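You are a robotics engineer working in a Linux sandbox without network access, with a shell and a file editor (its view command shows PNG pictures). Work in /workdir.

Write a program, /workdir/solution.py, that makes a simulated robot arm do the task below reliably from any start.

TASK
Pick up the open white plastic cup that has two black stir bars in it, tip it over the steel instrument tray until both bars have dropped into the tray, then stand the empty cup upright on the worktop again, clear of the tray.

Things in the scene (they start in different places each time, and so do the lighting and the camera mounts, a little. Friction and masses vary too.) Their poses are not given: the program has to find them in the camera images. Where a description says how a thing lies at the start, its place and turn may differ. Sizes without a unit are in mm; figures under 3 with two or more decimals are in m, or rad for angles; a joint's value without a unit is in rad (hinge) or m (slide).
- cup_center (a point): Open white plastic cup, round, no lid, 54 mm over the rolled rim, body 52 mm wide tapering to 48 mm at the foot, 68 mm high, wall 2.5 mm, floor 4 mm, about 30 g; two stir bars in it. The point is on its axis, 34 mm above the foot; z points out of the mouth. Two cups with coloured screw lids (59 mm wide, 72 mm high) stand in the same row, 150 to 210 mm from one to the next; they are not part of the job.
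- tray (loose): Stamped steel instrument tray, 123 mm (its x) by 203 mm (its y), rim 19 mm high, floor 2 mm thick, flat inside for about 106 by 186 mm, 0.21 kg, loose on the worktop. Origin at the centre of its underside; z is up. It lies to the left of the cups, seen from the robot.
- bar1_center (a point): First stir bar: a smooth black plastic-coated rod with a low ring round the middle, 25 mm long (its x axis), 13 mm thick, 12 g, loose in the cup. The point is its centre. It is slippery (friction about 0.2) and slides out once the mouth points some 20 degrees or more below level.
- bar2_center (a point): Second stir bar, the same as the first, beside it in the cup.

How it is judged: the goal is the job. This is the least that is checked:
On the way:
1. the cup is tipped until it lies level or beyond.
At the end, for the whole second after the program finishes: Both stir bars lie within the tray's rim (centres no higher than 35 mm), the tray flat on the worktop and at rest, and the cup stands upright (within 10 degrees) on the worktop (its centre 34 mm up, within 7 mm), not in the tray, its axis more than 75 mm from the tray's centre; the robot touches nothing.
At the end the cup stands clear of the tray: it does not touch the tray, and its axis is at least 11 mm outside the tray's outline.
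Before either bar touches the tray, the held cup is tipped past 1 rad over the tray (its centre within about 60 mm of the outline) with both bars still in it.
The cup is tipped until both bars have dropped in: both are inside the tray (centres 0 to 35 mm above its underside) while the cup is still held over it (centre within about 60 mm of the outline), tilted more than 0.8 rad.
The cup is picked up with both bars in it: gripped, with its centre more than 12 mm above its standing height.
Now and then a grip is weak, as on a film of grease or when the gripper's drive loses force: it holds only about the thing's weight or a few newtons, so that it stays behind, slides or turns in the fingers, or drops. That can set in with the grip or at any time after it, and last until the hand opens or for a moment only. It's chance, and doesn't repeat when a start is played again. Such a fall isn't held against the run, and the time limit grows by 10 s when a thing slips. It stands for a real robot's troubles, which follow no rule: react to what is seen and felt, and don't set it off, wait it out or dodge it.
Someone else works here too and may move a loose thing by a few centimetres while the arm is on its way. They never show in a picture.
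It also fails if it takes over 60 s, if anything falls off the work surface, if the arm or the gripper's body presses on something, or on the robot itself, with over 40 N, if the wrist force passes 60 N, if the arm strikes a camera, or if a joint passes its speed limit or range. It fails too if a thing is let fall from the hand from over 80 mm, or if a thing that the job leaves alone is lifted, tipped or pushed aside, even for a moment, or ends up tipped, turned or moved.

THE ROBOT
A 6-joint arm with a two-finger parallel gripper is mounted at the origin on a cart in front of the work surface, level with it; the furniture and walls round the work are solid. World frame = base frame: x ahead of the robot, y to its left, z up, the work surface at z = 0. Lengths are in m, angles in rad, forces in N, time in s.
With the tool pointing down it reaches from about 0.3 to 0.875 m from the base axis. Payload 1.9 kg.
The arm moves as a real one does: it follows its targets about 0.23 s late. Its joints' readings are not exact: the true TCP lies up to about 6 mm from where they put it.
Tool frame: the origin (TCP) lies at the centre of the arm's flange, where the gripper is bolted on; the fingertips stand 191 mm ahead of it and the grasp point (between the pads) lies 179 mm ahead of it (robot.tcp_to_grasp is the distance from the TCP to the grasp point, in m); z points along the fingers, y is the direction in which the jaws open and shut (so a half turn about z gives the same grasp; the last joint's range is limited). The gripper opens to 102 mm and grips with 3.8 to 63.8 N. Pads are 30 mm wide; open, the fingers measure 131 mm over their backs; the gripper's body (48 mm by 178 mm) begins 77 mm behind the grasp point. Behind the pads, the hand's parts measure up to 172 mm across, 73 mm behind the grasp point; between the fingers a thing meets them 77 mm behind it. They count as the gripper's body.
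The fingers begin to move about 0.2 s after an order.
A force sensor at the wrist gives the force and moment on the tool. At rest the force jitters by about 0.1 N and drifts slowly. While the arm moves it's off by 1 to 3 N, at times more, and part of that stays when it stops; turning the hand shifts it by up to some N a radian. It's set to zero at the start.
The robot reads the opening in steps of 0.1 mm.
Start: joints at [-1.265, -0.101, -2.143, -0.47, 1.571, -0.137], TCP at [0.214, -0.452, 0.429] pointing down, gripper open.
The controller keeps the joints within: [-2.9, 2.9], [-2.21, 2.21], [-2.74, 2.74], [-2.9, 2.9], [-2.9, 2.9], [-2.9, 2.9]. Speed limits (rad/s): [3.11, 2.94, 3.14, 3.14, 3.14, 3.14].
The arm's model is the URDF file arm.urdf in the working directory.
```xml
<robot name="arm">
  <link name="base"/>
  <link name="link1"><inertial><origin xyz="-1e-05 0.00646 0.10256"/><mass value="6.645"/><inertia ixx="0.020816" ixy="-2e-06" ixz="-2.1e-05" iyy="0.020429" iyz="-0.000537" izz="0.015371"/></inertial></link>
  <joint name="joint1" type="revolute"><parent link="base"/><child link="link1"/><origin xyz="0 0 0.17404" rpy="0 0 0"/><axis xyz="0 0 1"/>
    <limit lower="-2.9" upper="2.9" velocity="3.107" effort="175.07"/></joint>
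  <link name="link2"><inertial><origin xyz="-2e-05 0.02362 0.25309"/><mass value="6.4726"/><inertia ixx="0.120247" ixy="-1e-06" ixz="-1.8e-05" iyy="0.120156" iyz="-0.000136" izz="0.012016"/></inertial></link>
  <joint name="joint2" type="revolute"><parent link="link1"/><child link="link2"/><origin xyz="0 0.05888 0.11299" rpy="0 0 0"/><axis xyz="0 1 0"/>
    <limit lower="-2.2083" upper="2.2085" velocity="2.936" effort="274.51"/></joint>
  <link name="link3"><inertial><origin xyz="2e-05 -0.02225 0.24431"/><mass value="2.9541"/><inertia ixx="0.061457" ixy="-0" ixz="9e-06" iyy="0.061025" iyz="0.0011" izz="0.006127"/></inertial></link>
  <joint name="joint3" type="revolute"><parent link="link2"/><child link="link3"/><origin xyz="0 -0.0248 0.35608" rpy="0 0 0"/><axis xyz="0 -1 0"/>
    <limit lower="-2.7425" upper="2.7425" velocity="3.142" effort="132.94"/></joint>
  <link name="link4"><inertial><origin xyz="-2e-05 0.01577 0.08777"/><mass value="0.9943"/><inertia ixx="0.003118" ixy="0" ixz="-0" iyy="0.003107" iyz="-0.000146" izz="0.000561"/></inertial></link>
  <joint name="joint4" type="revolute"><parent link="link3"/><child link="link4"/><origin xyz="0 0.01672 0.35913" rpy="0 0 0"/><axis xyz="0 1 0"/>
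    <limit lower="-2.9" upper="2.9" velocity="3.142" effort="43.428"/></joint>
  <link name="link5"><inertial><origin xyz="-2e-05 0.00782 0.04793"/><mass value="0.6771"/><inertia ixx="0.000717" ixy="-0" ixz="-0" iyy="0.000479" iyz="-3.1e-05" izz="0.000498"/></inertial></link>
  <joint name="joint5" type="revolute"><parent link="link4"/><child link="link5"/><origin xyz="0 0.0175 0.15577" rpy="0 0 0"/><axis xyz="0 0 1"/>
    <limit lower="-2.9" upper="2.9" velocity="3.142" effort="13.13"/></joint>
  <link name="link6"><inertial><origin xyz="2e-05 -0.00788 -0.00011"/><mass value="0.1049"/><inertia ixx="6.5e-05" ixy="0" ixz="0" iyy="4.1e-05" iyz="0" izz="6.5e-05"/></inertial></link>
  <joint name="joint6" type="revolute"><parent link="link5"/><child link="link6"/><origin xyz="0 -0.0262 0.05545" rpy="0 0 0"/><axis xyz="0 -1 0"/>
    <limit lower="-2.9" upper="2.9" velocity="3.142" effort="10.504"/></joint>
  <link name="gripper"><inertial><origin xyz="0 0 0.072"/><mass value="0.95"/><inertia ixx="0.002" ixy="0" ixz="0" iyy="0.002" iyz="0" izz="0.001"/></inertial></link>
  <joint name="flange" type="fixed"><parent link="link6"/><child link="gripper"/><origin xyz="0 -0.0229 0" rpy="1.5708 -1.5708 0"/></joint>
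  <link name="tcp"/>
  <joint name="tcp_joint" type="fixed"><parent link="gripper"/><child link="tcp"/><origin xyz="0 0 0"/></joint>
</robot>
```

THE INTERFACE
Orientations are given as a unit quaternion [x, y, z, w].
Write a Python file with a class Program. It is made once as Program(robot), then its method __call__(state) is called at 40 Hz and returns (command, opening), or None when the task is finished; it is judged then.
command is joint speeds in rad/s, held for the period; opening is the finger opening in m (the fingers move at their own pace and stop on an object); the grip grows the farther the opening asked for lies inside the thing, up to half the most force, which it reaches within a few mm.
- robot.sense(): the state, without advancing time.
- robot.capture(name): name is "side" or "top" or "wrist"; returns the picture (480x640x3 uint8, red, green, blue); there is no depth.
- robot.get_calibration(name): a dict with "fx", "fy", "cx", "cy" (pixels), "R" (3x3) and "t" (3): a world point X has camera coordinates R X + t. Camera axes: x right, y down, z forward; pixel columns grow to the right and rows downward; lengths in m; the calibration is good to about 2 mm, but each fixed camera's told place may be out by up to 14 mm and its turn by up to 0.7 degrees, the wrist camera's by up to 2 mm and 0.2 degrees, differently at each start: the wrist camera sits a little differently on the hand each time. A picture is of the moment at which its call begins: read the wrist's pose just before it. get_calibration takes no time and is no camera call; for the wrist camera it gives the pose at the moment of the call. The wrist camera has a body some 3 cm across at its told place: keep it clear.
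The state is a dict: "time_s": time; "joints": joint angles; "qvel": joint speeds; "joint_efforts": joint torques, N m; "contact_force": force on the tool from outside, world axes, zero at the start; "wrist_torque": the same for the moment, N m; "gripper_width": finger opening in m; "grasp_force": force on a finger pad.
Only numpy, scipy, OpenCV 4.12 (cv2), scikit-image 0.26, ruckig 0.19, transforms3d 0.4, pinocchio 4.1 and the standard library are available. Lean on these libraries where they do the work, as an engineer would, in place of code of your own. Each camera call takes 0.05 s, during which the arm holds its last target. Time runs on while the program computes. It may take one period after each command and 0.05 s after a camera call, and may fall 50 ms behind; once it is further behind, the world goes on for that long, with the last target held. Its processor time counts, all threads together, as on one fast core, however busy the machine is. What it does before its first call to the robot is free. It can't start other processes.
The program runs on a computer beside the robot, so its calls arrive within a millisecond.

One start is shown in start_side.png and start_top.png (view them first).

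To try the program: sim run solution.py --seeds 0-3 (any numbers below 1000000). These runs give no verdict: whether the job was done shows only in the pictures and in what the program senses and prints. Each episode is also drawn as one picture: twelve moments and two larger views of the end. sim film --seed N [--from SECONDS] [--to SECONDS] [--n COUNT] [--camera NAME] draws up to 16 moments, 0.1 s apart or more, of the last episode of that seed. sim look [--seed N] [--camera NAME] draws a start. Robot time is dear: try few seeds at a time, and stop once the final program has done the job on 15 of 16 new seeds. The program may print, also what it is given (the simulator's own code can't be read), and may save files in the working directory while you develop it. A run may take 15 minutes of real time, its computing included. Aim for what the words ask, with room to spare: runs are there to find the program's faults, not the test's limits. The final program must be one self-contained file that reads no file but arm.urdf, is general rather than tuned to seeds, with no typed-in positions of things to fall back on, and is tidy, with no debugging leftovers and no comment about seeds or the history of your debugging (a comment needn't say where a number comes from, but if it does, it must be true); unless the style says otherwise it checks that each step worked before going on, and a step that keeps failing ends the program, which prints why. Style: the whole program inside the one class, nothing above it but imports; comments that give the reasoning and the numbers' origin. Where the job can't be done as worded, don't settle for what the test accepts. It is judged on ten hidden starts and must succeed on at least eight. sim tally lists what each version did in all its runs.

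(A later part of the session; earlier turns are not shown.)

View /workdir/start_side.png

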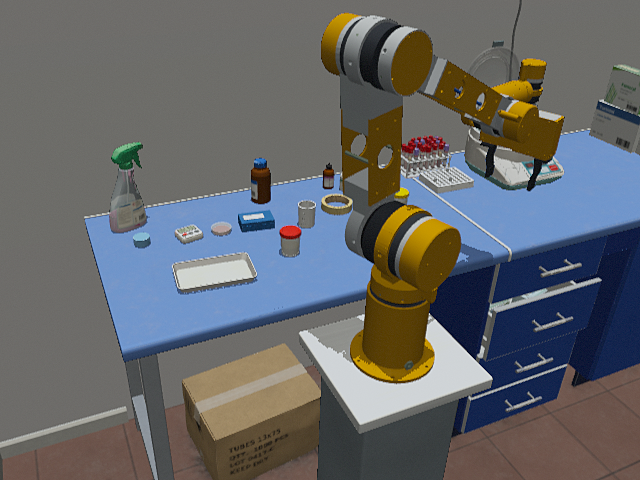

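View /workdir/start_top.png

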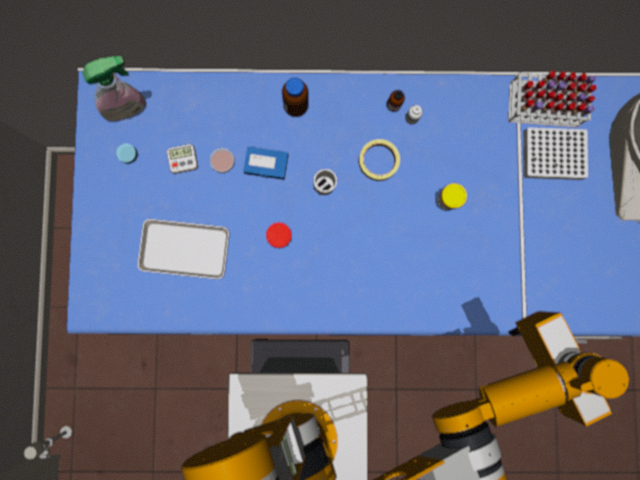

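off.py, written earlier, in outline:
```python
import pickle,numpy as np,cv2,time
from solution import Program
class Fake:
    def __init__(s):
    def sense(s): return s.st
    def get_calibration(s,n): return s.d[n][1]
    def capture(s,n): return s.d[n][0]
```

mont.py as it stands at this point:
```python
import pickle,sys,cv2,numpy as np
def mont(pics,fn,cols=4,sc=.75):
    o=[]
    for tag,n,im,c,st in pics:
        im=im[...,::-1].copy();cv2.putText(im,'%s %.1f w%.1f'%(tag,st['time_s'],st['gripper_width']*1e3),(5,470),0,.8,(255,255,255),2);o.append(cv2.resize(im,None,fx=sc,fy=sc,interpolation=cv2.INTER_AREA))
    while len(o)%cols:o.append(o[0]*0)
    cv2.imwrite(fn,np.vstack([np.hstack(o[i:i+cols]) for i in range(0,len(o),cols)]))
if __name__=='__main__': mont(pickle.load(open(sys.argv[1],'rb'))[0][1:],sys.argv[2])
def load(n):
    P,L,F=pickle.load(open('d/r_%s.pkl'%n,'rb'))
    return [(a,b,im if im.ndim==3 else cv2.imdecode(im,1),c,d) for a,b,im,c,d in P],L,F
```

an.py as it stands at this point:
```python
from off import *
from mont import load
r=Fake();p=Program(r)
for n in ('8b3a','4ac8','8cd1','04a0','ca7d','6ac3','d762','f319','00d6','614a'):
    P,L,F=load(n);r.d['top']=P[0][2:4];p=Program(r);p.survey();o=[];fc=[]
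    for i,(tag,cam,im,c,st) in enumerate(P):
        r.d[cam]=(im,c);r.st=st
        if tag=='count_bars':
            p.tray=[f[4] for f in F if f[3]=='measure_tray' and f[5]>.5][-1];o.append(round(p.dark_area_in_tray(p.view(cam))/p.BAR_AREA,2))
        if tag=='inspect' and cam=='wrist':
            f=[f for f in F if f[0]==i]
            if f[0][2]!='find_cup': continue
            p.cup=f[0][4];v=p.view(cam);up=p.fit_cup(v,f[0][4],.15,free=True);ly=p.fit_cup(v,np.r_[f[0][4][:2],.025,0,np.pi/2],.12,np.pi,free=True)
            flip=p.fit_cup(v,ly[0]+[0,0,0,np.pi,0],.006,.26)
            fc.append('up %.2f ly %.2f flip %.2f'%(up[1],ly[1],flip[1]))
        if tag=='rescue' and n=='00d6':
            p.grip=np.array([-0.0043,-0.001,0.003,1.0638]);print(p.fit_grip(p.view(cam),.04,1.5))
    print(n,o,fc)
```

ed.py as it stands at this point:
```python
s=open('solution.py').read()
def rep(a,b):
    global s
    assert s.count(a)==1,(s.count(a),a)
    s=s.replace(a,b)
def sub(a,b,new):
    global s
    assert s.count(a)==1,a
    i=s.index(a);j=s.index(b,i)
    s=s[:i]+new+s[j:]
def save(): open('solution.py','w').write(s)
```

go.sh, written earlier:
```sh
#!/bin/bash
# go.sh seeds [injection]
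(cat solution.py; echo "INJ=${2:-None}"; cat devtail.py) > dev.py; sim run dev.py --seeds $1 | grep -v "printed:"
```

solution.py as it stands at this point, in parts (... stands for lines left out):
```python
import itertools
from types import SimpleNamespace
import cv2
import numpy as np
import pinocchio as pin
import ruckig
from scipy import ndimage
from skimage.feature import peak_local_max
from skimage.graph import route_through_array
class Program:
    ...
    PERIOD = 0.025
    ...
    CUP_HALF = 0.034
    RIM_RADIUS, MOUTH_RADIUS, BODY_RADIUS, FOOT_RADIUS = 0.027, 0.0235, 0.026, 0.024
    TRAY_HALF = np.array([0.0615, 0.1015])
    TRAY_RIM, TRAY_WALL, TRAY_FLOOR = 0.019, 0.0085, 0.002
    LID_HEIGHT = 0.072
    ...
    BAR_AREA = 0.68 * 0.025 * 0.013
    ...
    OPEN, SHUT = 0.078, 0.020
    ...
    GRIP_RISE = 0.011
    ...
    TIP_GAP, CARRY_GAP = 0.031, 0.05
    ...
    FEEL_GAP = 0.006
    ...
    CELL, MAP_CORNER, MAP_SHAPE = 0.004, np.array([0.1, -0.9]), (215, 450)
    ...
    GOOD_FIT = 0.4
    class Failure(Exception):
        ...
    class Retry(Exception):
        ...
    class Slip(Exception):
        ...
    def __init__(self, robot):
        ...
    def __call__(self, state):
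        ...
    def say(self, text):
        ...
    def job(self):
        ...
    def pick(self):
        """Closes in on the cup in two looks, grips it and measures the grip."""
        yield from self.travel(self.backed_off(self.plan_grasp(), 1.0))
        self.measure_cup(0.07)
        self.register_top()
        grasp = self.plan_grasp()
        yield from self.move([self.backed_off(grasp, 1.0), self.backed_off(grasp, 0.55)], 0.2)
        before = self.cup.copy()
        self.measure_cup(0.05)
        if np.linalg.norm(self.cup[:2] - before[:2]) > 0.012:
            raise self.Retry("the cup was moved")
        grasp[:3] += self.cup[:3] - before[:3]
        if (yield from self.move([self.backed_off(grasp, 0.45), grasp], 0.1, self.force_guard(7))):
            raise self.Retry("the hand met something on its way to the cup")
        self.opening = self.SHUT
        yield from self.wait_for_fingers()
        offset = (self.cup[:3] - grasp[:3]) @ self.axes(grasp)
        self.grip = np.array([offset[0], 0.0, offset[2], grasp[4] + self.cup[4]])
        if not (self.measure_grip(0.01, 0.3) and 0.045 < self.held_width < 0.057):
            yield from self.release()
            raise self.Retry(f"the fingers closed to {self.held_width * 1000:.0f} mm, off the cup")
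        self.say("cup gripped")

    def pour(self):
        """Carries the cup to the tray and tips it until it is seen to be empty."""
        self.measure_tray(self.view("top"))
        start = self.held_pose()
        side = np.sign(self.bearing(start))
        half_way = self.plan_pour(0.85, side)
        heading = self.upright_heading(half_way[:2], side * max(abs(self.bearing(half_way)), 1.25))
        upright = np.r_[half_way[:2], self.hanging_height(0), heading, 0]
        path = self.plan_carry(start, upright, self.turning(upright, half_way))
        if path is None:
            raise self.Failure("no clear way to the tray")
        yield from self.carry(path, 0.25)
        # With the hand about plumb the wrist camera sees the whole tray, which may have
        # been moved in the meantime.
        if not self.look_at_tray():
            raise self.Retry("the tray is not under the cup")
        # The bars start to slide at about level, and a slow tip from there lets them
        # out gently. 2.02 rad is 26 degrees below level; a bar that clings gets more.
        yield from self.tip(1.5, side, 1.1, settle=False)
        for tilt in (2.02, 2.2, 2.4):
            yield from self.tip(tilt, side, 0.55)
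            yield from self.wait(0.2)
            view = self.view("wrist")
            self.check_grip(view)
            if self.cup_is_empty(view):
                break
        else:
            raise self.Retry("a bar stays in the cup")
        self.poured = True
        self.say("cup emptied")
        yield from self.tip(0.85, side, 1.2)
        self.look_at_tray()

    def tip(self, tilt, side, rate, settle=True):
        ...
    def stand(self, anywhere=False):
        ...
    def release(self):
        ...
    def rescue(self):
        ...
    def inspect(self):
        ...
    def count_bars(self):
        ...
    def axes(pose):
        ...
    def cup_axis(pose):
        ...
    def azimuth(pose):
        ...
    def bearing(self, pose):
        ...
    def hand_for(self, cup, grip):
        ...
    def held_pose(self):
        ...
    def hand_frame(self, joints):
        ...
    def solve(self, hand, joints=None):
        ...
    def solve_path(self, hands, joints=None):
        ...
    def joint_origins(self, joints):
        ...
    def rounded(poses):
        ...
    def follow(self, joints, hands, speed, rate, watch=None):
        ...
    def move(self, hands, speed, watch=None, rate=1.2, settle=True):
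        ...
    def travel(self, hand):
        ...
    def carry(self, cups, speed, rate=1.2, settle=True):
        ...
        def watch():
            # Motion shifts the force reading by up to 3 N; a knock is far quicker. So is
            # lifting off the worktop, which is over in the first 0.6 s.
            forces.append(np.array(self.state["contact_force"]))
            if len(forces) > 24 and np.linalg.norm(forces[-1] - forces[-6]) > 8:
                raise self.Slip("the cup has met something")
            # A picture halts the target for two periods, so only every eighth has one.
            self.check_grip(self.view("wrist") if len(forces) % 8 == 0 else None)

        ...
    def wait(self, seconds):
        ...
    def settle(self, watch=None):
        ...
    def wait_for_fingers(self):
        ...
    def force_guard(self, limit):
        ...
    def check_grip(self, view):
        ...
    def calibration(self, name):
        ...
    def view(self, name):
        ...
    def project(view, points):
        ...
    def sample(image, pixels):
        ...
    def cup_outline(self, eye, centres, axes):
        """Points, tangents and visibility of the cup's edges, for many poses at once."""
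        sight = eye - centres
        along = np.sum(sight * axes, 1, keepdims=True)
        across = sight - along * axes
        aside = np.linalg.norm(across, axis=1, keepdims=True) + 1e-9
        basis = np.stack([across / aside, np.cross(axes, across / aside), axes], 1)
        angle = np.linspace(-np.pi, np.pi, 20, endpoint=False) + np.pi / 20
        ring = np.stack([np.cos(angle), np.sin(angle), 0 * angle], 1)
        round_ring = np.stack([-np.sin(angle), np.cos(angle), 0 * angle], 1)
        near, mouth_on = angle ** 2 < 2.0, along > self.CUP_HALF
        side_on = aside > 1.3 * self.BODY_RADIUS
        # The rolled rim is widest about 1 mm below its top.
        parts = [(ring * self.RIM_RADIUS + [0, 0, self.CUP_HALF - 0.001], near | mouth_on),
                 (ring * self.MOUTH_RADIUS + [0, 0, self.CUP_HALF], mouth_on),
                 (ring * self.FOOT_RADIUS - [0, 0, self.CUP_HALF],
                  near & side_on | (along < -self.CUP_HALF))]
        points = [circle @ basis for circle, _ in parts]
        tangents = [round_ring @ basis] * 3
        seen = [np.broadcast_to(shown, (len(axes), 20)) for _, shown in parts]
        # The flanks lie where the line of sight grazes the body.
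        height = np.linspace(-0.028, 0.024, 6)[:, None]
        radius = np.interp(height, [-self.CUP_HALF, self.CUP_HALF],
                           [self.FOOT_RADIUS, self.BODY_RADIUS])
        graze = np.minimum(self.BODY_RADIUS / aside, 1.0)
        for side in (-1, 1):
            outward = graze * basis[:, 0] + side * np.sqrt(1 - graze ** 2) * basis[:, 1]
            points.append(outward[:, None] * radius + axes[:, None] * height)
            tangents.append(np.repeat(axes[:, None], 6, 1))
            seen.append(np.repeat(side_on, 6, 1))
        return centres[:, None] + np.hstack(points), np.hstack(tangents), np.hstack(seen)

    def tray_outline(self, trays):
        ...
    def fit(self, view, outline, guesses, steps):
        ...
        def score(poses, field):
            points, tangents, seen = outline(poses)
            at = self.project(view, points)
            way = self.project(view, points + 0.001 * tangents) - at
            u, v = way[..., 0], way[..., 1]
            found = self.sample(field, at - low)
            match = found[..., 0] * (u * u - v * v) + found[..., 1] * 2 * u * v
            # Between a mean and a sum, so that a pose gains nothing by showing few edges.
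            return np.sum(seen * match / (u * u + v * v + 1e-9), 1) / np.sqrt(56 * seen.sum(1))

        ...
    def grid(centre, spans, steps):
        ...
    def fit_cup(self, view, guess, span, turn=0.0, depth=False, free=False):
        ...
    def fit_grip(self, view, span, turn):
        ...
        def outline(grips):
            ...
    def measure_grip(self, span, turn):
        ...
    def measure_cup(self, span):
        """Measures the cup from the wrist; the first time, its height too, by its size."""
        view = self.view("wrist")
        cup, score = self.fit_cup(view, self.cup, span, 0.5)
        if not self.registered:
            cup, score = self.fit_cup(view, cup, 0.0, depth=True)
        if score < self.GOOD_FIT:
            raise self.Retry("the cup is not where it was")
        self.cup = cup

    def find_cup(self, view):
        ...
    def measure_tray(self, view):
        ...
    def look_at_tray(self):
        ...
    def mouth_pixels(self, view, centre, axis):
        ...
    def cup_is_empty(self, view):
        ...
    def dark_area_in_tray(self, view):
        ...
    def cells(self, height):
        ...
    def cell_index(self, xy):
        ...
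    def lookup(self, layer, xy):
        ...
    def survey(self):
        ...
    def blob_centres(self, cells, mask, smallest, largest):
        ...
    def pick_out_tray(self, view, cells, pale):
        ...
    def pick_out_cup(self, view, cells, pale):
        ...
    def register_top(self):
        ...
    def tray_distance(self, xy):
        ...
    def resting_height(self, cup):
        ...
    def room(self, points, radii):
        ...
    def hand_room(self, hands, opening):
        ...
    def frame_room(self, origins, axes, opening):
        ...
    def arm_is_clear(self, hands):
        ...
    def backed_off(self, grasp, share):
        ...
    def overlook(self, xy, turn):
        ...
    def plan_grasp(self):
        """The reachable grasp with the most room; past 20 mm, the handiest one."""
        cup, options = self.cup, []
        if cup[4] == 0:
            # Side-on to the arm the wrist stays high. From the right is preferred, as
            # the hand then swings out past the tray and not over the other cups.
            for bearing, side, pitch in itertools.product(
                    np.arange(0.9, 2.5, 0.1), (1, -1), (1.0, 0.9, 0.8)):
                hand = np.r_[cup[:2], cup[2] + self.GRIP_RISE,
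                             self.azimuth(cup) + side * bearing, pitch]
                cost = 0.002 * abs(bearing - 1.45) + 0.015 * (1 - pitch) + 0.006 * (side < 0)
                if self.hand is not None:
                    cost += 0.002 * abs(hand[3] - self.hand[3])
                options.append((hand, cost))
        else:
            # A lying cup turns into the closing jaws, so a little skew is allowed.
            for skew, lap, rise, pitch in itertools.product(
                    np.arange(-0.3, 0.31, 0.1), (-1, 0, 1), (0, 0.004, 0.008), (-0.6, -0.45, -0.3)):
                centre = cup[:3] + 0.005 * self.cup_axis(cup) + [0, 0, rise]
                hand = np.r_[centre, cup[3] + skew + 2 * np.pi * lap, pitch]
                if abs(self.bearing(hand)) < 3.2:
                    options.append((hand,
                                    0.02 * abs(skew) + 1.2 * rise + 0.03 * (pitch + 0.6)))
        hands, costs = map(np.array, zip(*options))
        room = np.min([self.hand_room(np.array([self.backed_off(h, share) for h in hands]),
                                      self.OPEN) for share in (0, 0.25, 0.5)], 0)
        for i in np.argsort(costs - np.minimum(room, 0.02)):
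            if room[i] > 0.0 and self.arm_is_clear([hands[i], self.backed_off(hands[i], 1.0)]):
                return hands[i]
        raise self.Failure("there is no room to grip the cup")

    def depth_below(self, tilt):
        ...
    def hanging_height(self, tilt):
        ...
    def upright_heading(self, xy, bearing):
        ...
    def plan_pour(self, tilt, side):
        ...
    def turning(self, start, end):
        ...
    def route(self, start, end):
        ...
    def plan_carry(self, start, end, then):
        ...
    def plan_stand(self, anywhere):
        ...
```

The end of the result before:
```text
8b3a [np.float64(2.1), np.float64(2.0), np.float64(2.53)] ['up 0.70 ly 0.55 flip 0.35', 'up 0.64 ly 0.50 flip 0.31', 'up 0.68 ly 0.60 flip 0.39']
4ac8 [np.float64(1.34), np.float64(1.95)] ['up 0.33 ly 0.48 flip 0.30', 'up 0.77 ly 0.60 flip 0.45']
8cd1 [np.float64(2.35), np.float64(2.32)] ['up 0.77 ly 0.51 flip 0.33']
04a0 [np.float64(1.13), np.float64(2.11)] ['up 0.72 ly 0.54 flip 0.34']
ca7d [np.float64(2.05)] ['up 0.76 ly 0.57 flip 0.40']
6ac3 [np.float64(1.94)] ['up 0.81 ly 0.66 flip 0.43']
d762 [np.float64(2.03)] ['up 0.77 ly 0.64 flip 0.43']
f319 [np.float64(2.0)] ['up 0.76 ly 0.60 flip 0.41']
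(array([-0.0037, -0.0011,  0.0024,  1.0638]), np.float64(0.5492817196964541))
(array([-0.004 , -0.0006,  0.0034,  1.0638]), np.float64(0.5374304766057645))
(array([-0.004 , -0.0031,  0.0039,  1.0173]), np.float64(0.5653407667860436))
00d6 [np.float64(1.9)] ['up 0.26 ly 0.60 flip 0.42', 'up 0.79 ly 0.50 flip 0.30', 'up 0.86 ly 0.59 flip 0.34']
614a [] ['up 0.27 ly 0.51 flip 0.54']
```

```bash
cd /workdir; cat > an.py <<'E'
from off import *
from mont import *
r=Fake();O=[]
for n in ('8b3a','4ac8','6ac3','d762','00d6','614a'):
    P,L,F=load(n);r.d['top']=P[0][2:4];p=Program(r);p.survey()
    for i,(tag,cam,im,c,st) in enumerate(P):
        r.d[cam]=(im,c);r.st=st
        if tag=='inspect' and cam=='wrist':
            f=[f for f in F if f[0]==i]
            if f[0][2]!='find_cup': continue
            v=p.view(cam);ly=p.fit_cup(v,np.r_[f[0][4][:2],.025,0,np.pi/2],.12,np.pi,free=True)
            x=ly[0];I=im.copy();o=p.cup_outline(v.eye,x[None,:3],p.cup_axis(x)[None]);draw(p,I,v,o,(255,0,0));print(o[2].sum(),ly[1])
            u=p.project(v,x[:3]).astype(int).clip(80,400)
            O.append(cv2.resize(I[u[1]-80:u[1]+80,u[0]-80:u[0]+80,::-1],None,fx=2.5,fy=2.5))
cv2.imwrite('m1.png',np.vstack([np.hstack(O[:4]),np.hstack(O[4:8]),np.hstack((O[8:]+O)[:4])]))
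E
python an.py
```

View /workdir/m1.png

```text
62 0.5499492149224383
62 0.4959188584707613
62 0.6049201838416054
62 0.4844889601485685
62 0.597220380084639
62 0.6640047927092306
62 0.642562120110289
62 0.6018898461151849
62 0.5016180093251487
62 0.5854023369017144
32 0.5058191068517787
```

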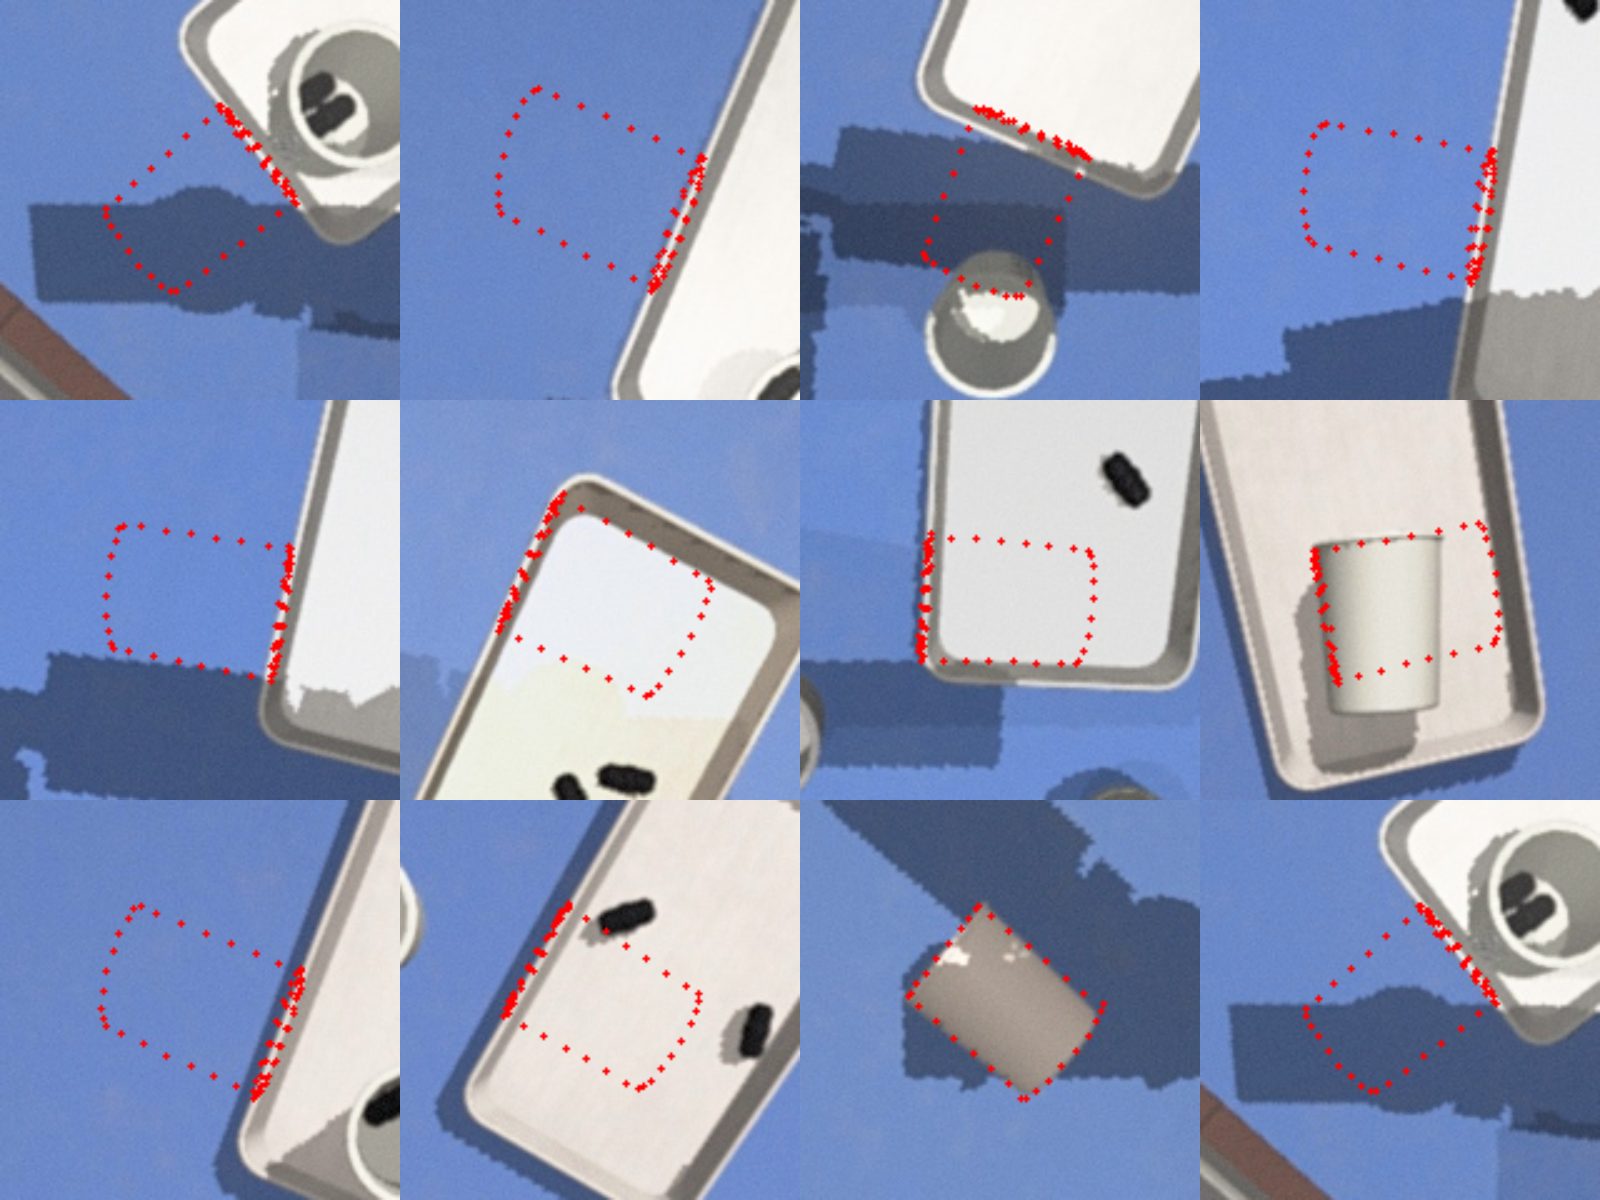

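```bash
cd /workdir; python - <<'E'
from ed import *
sub("        near, mouth_on = angle","        points = [circle @ basis",'''        # An end's far half counts only as far as that end faces the camera: seen edge-on
        # it would fall on the near half, and any straight edge would score twice.
        near, side_on = angle ** 2 < 2.0, aside > 1.3 * self.BODY_RADIUS
        mouth_on, foot_on = (np.clip(1.7 * (end * along - self.CUP_HALF) / aside - 0.3, 0, 1)
                             for end in (1, -1))
        # The rolled rim is widest about 1 mm below its top.
        parts = [(ring * self.RIM_RADIUS + [0, 0, self.CUP_HALF - 0.001], np.maximum(near, mouth_on)),
                 (ring * self.MOUTH_RADIUS + [0, 0, self.CUP_HALF], mouth_on),
                 (ring * self.FOOT_RADIUS - [0, 0, self.CUP_HALF], np.maximum(near & side_on, foot_on))]
''')
rep("Points, tangents and visibility of","Points, tangents and weights of")
rep('''            return np.sum(seen * match / (u * u + v * v + 1e-9), 1) / np.sqrt(56 * seen.sum(1))''','''            total = np.sum(seen * match / (u * u + v * v + 1e-9), 1)
            return total / (seen.sum(1) ** 0.7 * 56 ** 0.3)''')
sub("        yield from self.travel(self.backed_off(self.plan_grasp(), 1.0))","        yield from self.move([self.backed_off(grasp, 1.0), self",'''        grasp = self.plan_grasp()
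        for _ in range(3):
            yield from self.travel(self.backed_off(grasp, 1.0))
            self.measure_cup(0.07)
            self.register_top()
            grasp = self.plan_grasp()
            if abs(grasp[3] - self.hand[3]) < 0.6:
                break
        else:
            raise self.Retry("the best side to grip the cup from keeps changing")
''')
rep('''        cup, score = self.fit_cup(view, self.cup, span, 0.5)
''','''        # From straight above, a lying cup's two ends look alike, so both are tried.
        guesses = [self.cup, self.cup + [0, 0, 0, np.pi, 0]][:1 + (self.cup[4] != 0)]
        cup, score = max((self.fit_cup(view, guess, span, 0.5) for guess in guesses),
                         key=lambda found: found[1])
''')
rep("        if np.linalg.norm(self.cup[:2] - before[:2]) > 0.012:","        if np.linalg.norm(self.cup[:2] - before[:2]) > 0.012 or abs(self.cup[3] - before[3]) > 0.3:")
rep("hand = np.r_[centre, cup[3] + skew + 2 * np.pi * lap, pitch]","hand = np.r_[centre, cup[3] % (2 * np.pi) + skew + 2 * np.pi * lap, pitch]")
save()
E
python an.py; cat > an2.py <<'E'
from off import *
from mont import *
r=Fake()
for n in ('8b3a','4ac8','ca7d','d762','00d6','614a','0ad3'):
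    P,L,F=load(n);r.d['top']=P[0][2:4];p=Program(r);p.survey();S=[];M=[];g0=None
    for f in F:
        tag,cam,im,c,st=P[f[0]];r.d[cam]=(im,c);r.st=st;v=p.view(cam)
        if f[2]=='pick': p.grip=f[4];p.grip,s=p.fit_grip(v,.01,.3);g0=p.grip;S.append('|%.2f|'%s)
        if f[2]=='check_grip':
            g,s=p.fit_grip(v,0,0)
            now, was = (x[:3] + .034 * np.array([np.sin(x[3]), 0, -np.cos(x[3])]) - p.camera_mount for x in (g, p.grip))
            S.append('%d/%d/%d'%(s*100,np.linalg.norm(np.cross(now,was))/np.linalg.norm(was)*1e4,abs(g[3]-g0[3])*100))
        if f[2]=='measure_cup':
            M.append('%.2f'%p.fit_cup(v,f[4],.05,.5)[1]+('(flip %.2f)'%p.fit_cup(v,f[4]+[0,0,0,np.pi,0],.05,.5)[1] if f[4][4] else ''))
    print(n,*M);print('   ',*S)
E
python an2.py
```

View /workdir/m1.png

```text
32.0 0.4327126607320336
32.0 0.31429267034204483
32.0 0.3572773804214729
32.0 0.5073511979767534
32.0 0.41122913318424703
32.0 0.3644732534135498
32.0 0.37237890532906204
32.0 0.6206987231757595
32.0 0.3836748204048661
32.0 0.32232815398123243
32.0 0.6069332147355535
8b3a 0.82 0.82 0.83 0.83 0.53 0.58 0.51 0.51 0.68 0.73 0.75 0.75
    |0.82| 81/0/0 84/0/0 84/0/0 83/1/0 83/1/0 83/1/0 82/0/0 81/1/0 78/0/0 80/0/0 80/1/0 77/1/0 75/1/0 72/1/0 70/51/33 |0.75| 75/0/0 74/1/0 74/0/0 75/0/0 75/1/0 75/2/0 71/2/0 63/1/0 64/5/0 59/3/0 43/6/1 42/6/3 42/5/3 37/11/2 44/2/15 50/47/8 60/25/2 56/2/0 56/2/0 54/23/0 60/26/1 53/38/1 43/4/7 36/14/1 58/4/1 54/3/0 55/4/0 |0.77| 75/0/0 75/1/0 77/0/0 75/1/0 67/2/1 65/1/0 65/0/0 66/3/0 67/3/0 65/3/0 58/1/0 58/1/0 65/1/0 64/1/0 64/1/0 64/1/0 60/1/0 58/2/0 59/1/0 58/0/0 59/0/0 55/0/0 61/0/0 62/0/0 62/0/0 60/0/0 58/0/0 59/4/0 59/0/0 61/2/0 56/0/0 60/3/0 64/3/0 63/3/0 62/2/0 61/3/0 61/1/1 66/1/0 75/1/0 75/0/0 76/0/0 77/0/0 79/1/0 80/1/0
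4ac8 0.82 0.82 0.81 0.82 0.64(flip 0.47) 0.65(flip 0.47) 0.63(flip 0.43) 0.63(flip 0.43)
    |0.80| 79/0/0 79/0/0 79/1/0 79/1/0 78/1/0 80/0/0 80/1/0 79/1/0 80/0/0 79/1/0 80/0/0 74/4/0 68/7/2 68/2/7 72/2/0 66/5/0 66/1/0 67/5/0 67/8/1 66/8/1 71/4/1 70/7/1 66/4/0 68/6/0 64/6/0 65/3/0 64/4/0 64/1/0 62/1/0 58/1/0 60/0/0 59/0/0 58/1/0 60/0/0 61/0/0 61/1/0 62/1/0 61/1/0 60/1/0 58/0/0 60/1/0 58/1/0 65/1/0 19/93/14 |0.69| 68/1/0 70/0/0 64/2/2 60/39/14 61/39/14 60/39/14 59/38/14 63/43/13 64/38/14 66/35/16 69/37/15 74/37/16 75/39/14 71/37/15 72/37/15 72/37/14 73/34/18
ca7d 0.83 0.83 0.85 0.85
    |0.79| 80/1/0 80/0/0 77/1/0 78/1/0 78/2/0 78/2/0 78/0/0 80/8/0 79/8/0 81/7/0 81/9/0 80/8/0 81/9/0 76/8/0 76/8/0 75/8/0 72/6/0 70/7/1 66/5/0 65/6/3 70/6/0 67/7/1 65/8/0 67/11/0 67/9/0 62/8/0 60/7/0 62/6/0 66/4/0 61/9/0 66/8/1 64/6/0 61/10/6 62/8/5 60/9/6 56/10/6 54/5/0 58/7/0 64/6/4 64/6/4 62/6/0 61/6/0 58/6/0 58/13/8 60/9/6 56/18/7 58/4/3 53/15/7 52/14/7 57/5/0 58/7/0 60/7/0 65/9/1 66/4/0 70/7/0 72/5/0 75/7/0 77/9/0 77/10/0 77/7/0
d762 0.79 0.79 0.82 0.82
    |0.82| 81/0/0 83/1/0 83/0/0 82/0/0 81/1/0 81/1/0 80/1/0 80/0/0 76/1/0 75/2/0 73/2/0 70/3/0 72/3/0 72/3/0 71/4/0 68/2/0 71/2/0 71/1/0 71/1/0 68/1/0 67/3/0 69/5/0 68/2/0 64/3/0 63/3/0 64/4/1 62/6/0 63/4/1 62/4/0 59/4/0 58/3/0 56/1/0 55/0/0 57/3/0 63/1/0 60/4/1 65/11/1 64/3/0 60/1/0 69/3/0 67/3/0 67/4/0 67/4/0 68/0/0 68/0/0 70/1/0 69/3/0 72/3/0 74/3/0 74/2/0 76/3/0 79/1/0 79/1/0
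00d6 0.86 0.87 0.87 0.87 0.57(flip 0.51) 0.58(flip 0.51) 0.59(flip 0.47) 0.60(flip 0.48) 0.75 0.75 0.74 0.76
    |0.86| 85/1/0 85/0/0 85/1/0 86/1/0 86/1/0 86/1/0 86/1/0 86/1/0 86/1/0 85/2/0 85/1/0 84/1/0 84/1/0 80/1/0 81/2/0 78/1/0 77/1/0 77/1/0 77/3/0 75/2/0 78/3/0 77/2/0 78/2/0 78/2/0 77/1/0 79/2/0 29/23/7 |0.53| 52/0/0 55/5/0 56/5/0 52/3/1 53/4/0 53/2/0 52/5/0 50/19/9 52/2/0 54/2/0 51/1/1 51/6/0 49/6/3 49/1/0 53/4/0 54/4/0 54/2/0 51/5/2 |0.76| 75/1/0 76/1/0 77/1/0 76/1/0 76/1/0 76/1/0 74/1/0 74/1/0 75/2/0 73/3/0 74/2/0 77/2/0 75/2/0 77/3/0 71/3/0 70/4/0 71/3/0 68/3/0 68/4/0 65/2/0 66/3/0 59/1/0 59/3/0 63/2/0 61/2/0 60/3/0 62/3/0 62/2/0 63/2/0 66/2/0 77/3/0 75/2/0 75/2/0 74/3/0 74/2/0 76/2/0 75/2/0 71/0/0 76/0/0 76/0/0 77/1/0 79/1/0 83/0/0 83/1/0 83/0/0
614a 0.80 0.81 0.81 0.81
    |0.77| 76/0/0 77/0/0 77/0/0 77/2/0 77/1/0 36/97/30
0ad3 0.84 0.85 0.83 0.83
    |0.81| 81/0/0 80/1/1 81/1/0 81/1/1 80/0/1 77/1/1 80/1/1 77/0/1 78/1/1 80/0/1 81/0/0 82/1/0 81/1/0 80/1/0 78/1/0 75/2/0 64/1/1 65/1/1 69/1/0 74/2/1 65/3/0 65/2/2 64/2/1 64/2/1 65/1/1 49/8/2 53/7/2 62/6/2 63/6/2 61/5/1 61/5/1 59/12/4 57/6/0 58/2/0 59/15/5 58/18/6 63/1/1 61/0/1 61/2/1 62/2/1 61/0/0 59/18/7 60/11/4 65/6/3 52/8/3 48/2/1 58/2/2 71/1/2 65/1/2 61/6/2 65/5/2 72/1/0 75/3/2 75/3/2 78/2/1
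```

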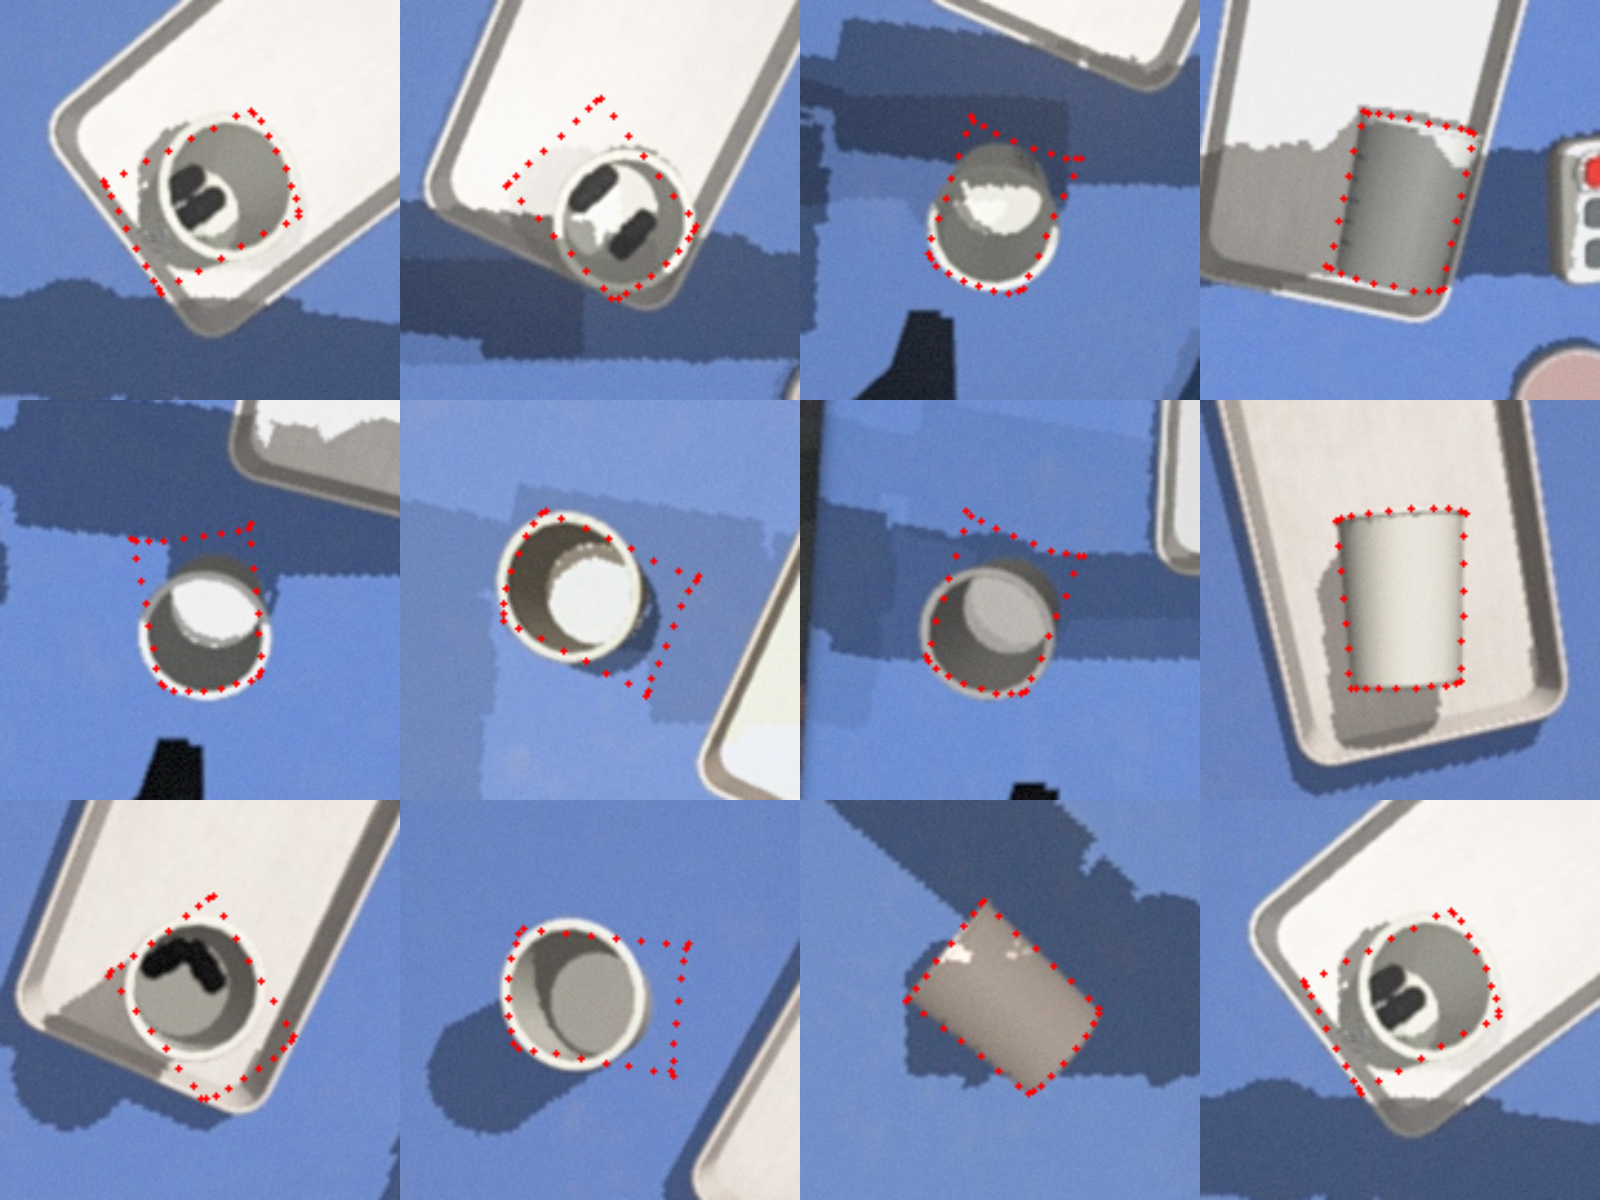

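```bash
cd /workdir; OMP_NUM_THREADS=1 python off.py | grep FAIL; ./go.sh 10 "('s.tray_distance(c[:2])<.2 and c[2]>.06',.006,.3)"
./go.sh 13 "('c[4]>.4',.0012,.25)"; ./go.sh 14-19
```

```text
seed 10: ran (34.78 s, 0.73 s of it while the program computed)
  peaks (forces smoothed over 0.04 s; joint_speed as a share of its limit): {'wrist_N': 18.04, 'joint_speed': 0.54}
      5.4 s  cup gripped
    INJECT 6.5667 [ 0.433 -0.13   0.083  1.095  0.   ]
      6.9 s  slip: the cup is 3 mm and 0.02 rad out of place (fit 0.22)
      7.5 s  the cup has dropped
     14.4 s  cup gripped
     22.2 s  cup emptied
    bar area 1.82
     33.3 s  done: both bars are in the tray and the cup stands clear of it
    d/r_614a.pkl cup [ 0.397 -0.001  0.033  0.     0.   ] tray [ 0.433  0.169 -0.106] table -0.0014 minfit 0.22
      tray fits  5t:0.81(0) 9w:0.24(2) 9t:0.81(0) 14t:0.81(0) 18w:0.64(3) 25w:0.57(0) 33w:0.77(2)
seed 10 drawn, picture: /workdir/pics/film_18_10.png
1 run
seed 13: ran (37.31 s, 0.43 s of it while the program computed)
  peaks (forces smoothed over 0.04 s; joint_speed as a share of its limit): {'wrist_N': 21.24, 'joint_speed': 0.54}; upsets: ['tray was moved 32 mm at 7.3 s']
      5.7 s  cup gripped
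    INJECT 9.175 [ 0.51   0.381  0.081 -1.335  0.419]
      9.7 s  slip: the fingers have closed further
     19.2 s  cup gripped
     25.8 s  cup emptied
    bar area 2.14
     35.8 s  done: both bars are in the tray and the cup stands clear of it
    d/r_8b3a.pkl cup [0.458 0.142 0.033 0.    0.   ] tray [ 0.507  0.304 -0.132] table -0.0011 minfit 0.51
      tray fits  6t:0.80(0) 13w:0.78(33) 19t:0.32(20) 22w:0.57(3) 28w:0.62(0) 36w:0.82(0)
seed 13 drawn, picture: /workdir/pics/film_19_13.png
1 run
seed 14: ran (25.97 s, 0.32 s of it while the program computed)
  peaks (forces smoothed over 0.04 s; joint_speed as a share of its limit): {'wrist_N': 16.34, 'joint_speed': 0.54}
      5.5 s  cup gripped
     14.2 s  cup emptied
    bar area 2.24
     24.4 s  done: both bars are in the tray and the cup stands clear of it
    d/r_ad3f.pkl cup [0.361 0.198 0.033 0.    0.   ] tray [0.429 0.319 0.743] table -0.0011 minfit 0.60
      tray fits  6t:0.84(1) 11w:0.58(10) 16w:0.59(0) 24w:0.73(0)
seed 15: ran (26.88 s, 0.33 s of it while the program computed)
  peaks (forces smoothed over 0.04 s; joint_speed as a share of its limit): {'wrist_N': 12.5, 'joint_speed': 0.54}
      5.6 s  cup gripped
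     14.1 s  cup emptied
    bar area 2.21
     25.4 s  done: both bars are in the tray and the cup stands clear of it
    d/r_535b.pkl cup [0.352 0.063 0.033 0.    0.   ] tray [ 0.461  0.193 -0.744] table -0.0011 minfit 0.55
      tray fits  6t:0.83(0) 10w:0.59(3) 17w:0.59(0) 25w:0.84(4)
seed 16: ran (24.98 s, 0.16 s of it while the program computed)
  peaks (forces smoothed over 0.04 s; joint_speed as a share of its limit): {'wrist_N': 11.41, 'joint_speed': 0.54}; upsets: ['tray was moved 20 mm at 6.5 s']
      5.5 s  cup gripped
     12.9 s  cup emptied
    bar area 2.17
     23.5 s  done: both bars are in the tray and the cup stands clear of it
    d/r_87ea.pkl cup [0.424 0.127 0.033 0.    0.   ] tray [0.406 0.297 0.188] table -0.0011 minfit 0.60
      tray fits  5t:0.83(0) 9w:0.63(20) 15w:0.58(1) 24w:0.82(2)
seed 17: ran (27.77 s, 0.4 s of it while the program computed)
  peaks (forces smoothed over 0.04 s; joint_speed as a share of its limit): {'wrist_N': 8.3, 'joint_speed': 0.54}
      5.7 s  cup gripped
     15.5 s  cup emptied
    bar area 2.01
     26.3 s  done: both bars are in the tray and the cup stands clear of it
    d/r_747e.pkl cup [0.497 0.178 0.035 0.    0.   ] tray [0.474 0.347 0.125] table 0.0014 minfit 0.58
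      tray fits  6t:0.81(0) 11w:0.62(7) 18w:0.63(0) 26w:0.85(0)
seed 18: ran (29.41 s, 0.31 s of it while the program computed)
  peaks (forces smoothed over 0.04 s; joint_speed as a share of its limit): {'wrist_N': 12.17, 'joint_speed': 0.54}; upsets: ['tray was moved 35 mm at 9.1 s']
      5.4 s  cup gripped
     16.4 s  cup emptied
    bar area 2.03
     27.9 s  done: both bars are in the tray and the cup stands clear of it
    d/r_bb25.pkl cup [0.432 0.209 0.032 0.    0.   ] tray [ 0.479  0.375 -0.349] table -0.0018 minfit 0.52
      tray fits  5t:0.85(1) 12w:0.52(42) 19w:0.54(2) 28w:0.85(1)
seed 19: ran (27.53 s, 0.26 s of it while the program computed)
  peaks (forces smoothed over 0.04 s; joint_speed as a share of its limit): {'wrist_N': 11.82, 'joint_speed': 0.54}
      5.7 s  cup gripped
     14.1 s  cup emptied
    bar area 1.88
     26.0 s  done: both bars are in the tray and the cup stands clear of it
    d/r_ea99.pkl cup [0.37  0.061 0.033 0.    0.   ] tray [ 0.485  0.188 -0.875] table -0.0011 minfit 0.57
      tray fits  6t:0.83(0) 10w:0.62(4) 17w:0.61(1) 26w:0.83(2)
seed 14 drawn, picture: /workdir/pics/film_25_14.png
seed 15 drawn, picture: /workdir/pics/film_25_15.png
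seed 16 drawn, picture: /workdir/pics/film_25_16.png
seed 17 drawn, picture: /workdir/pics/film_25_17.png
seed 18 drawn, picture: /workdir/pics/film_25_18.png
seed 19 drawn, picture: /workdir/pics/film_25_19.png
6 run
```

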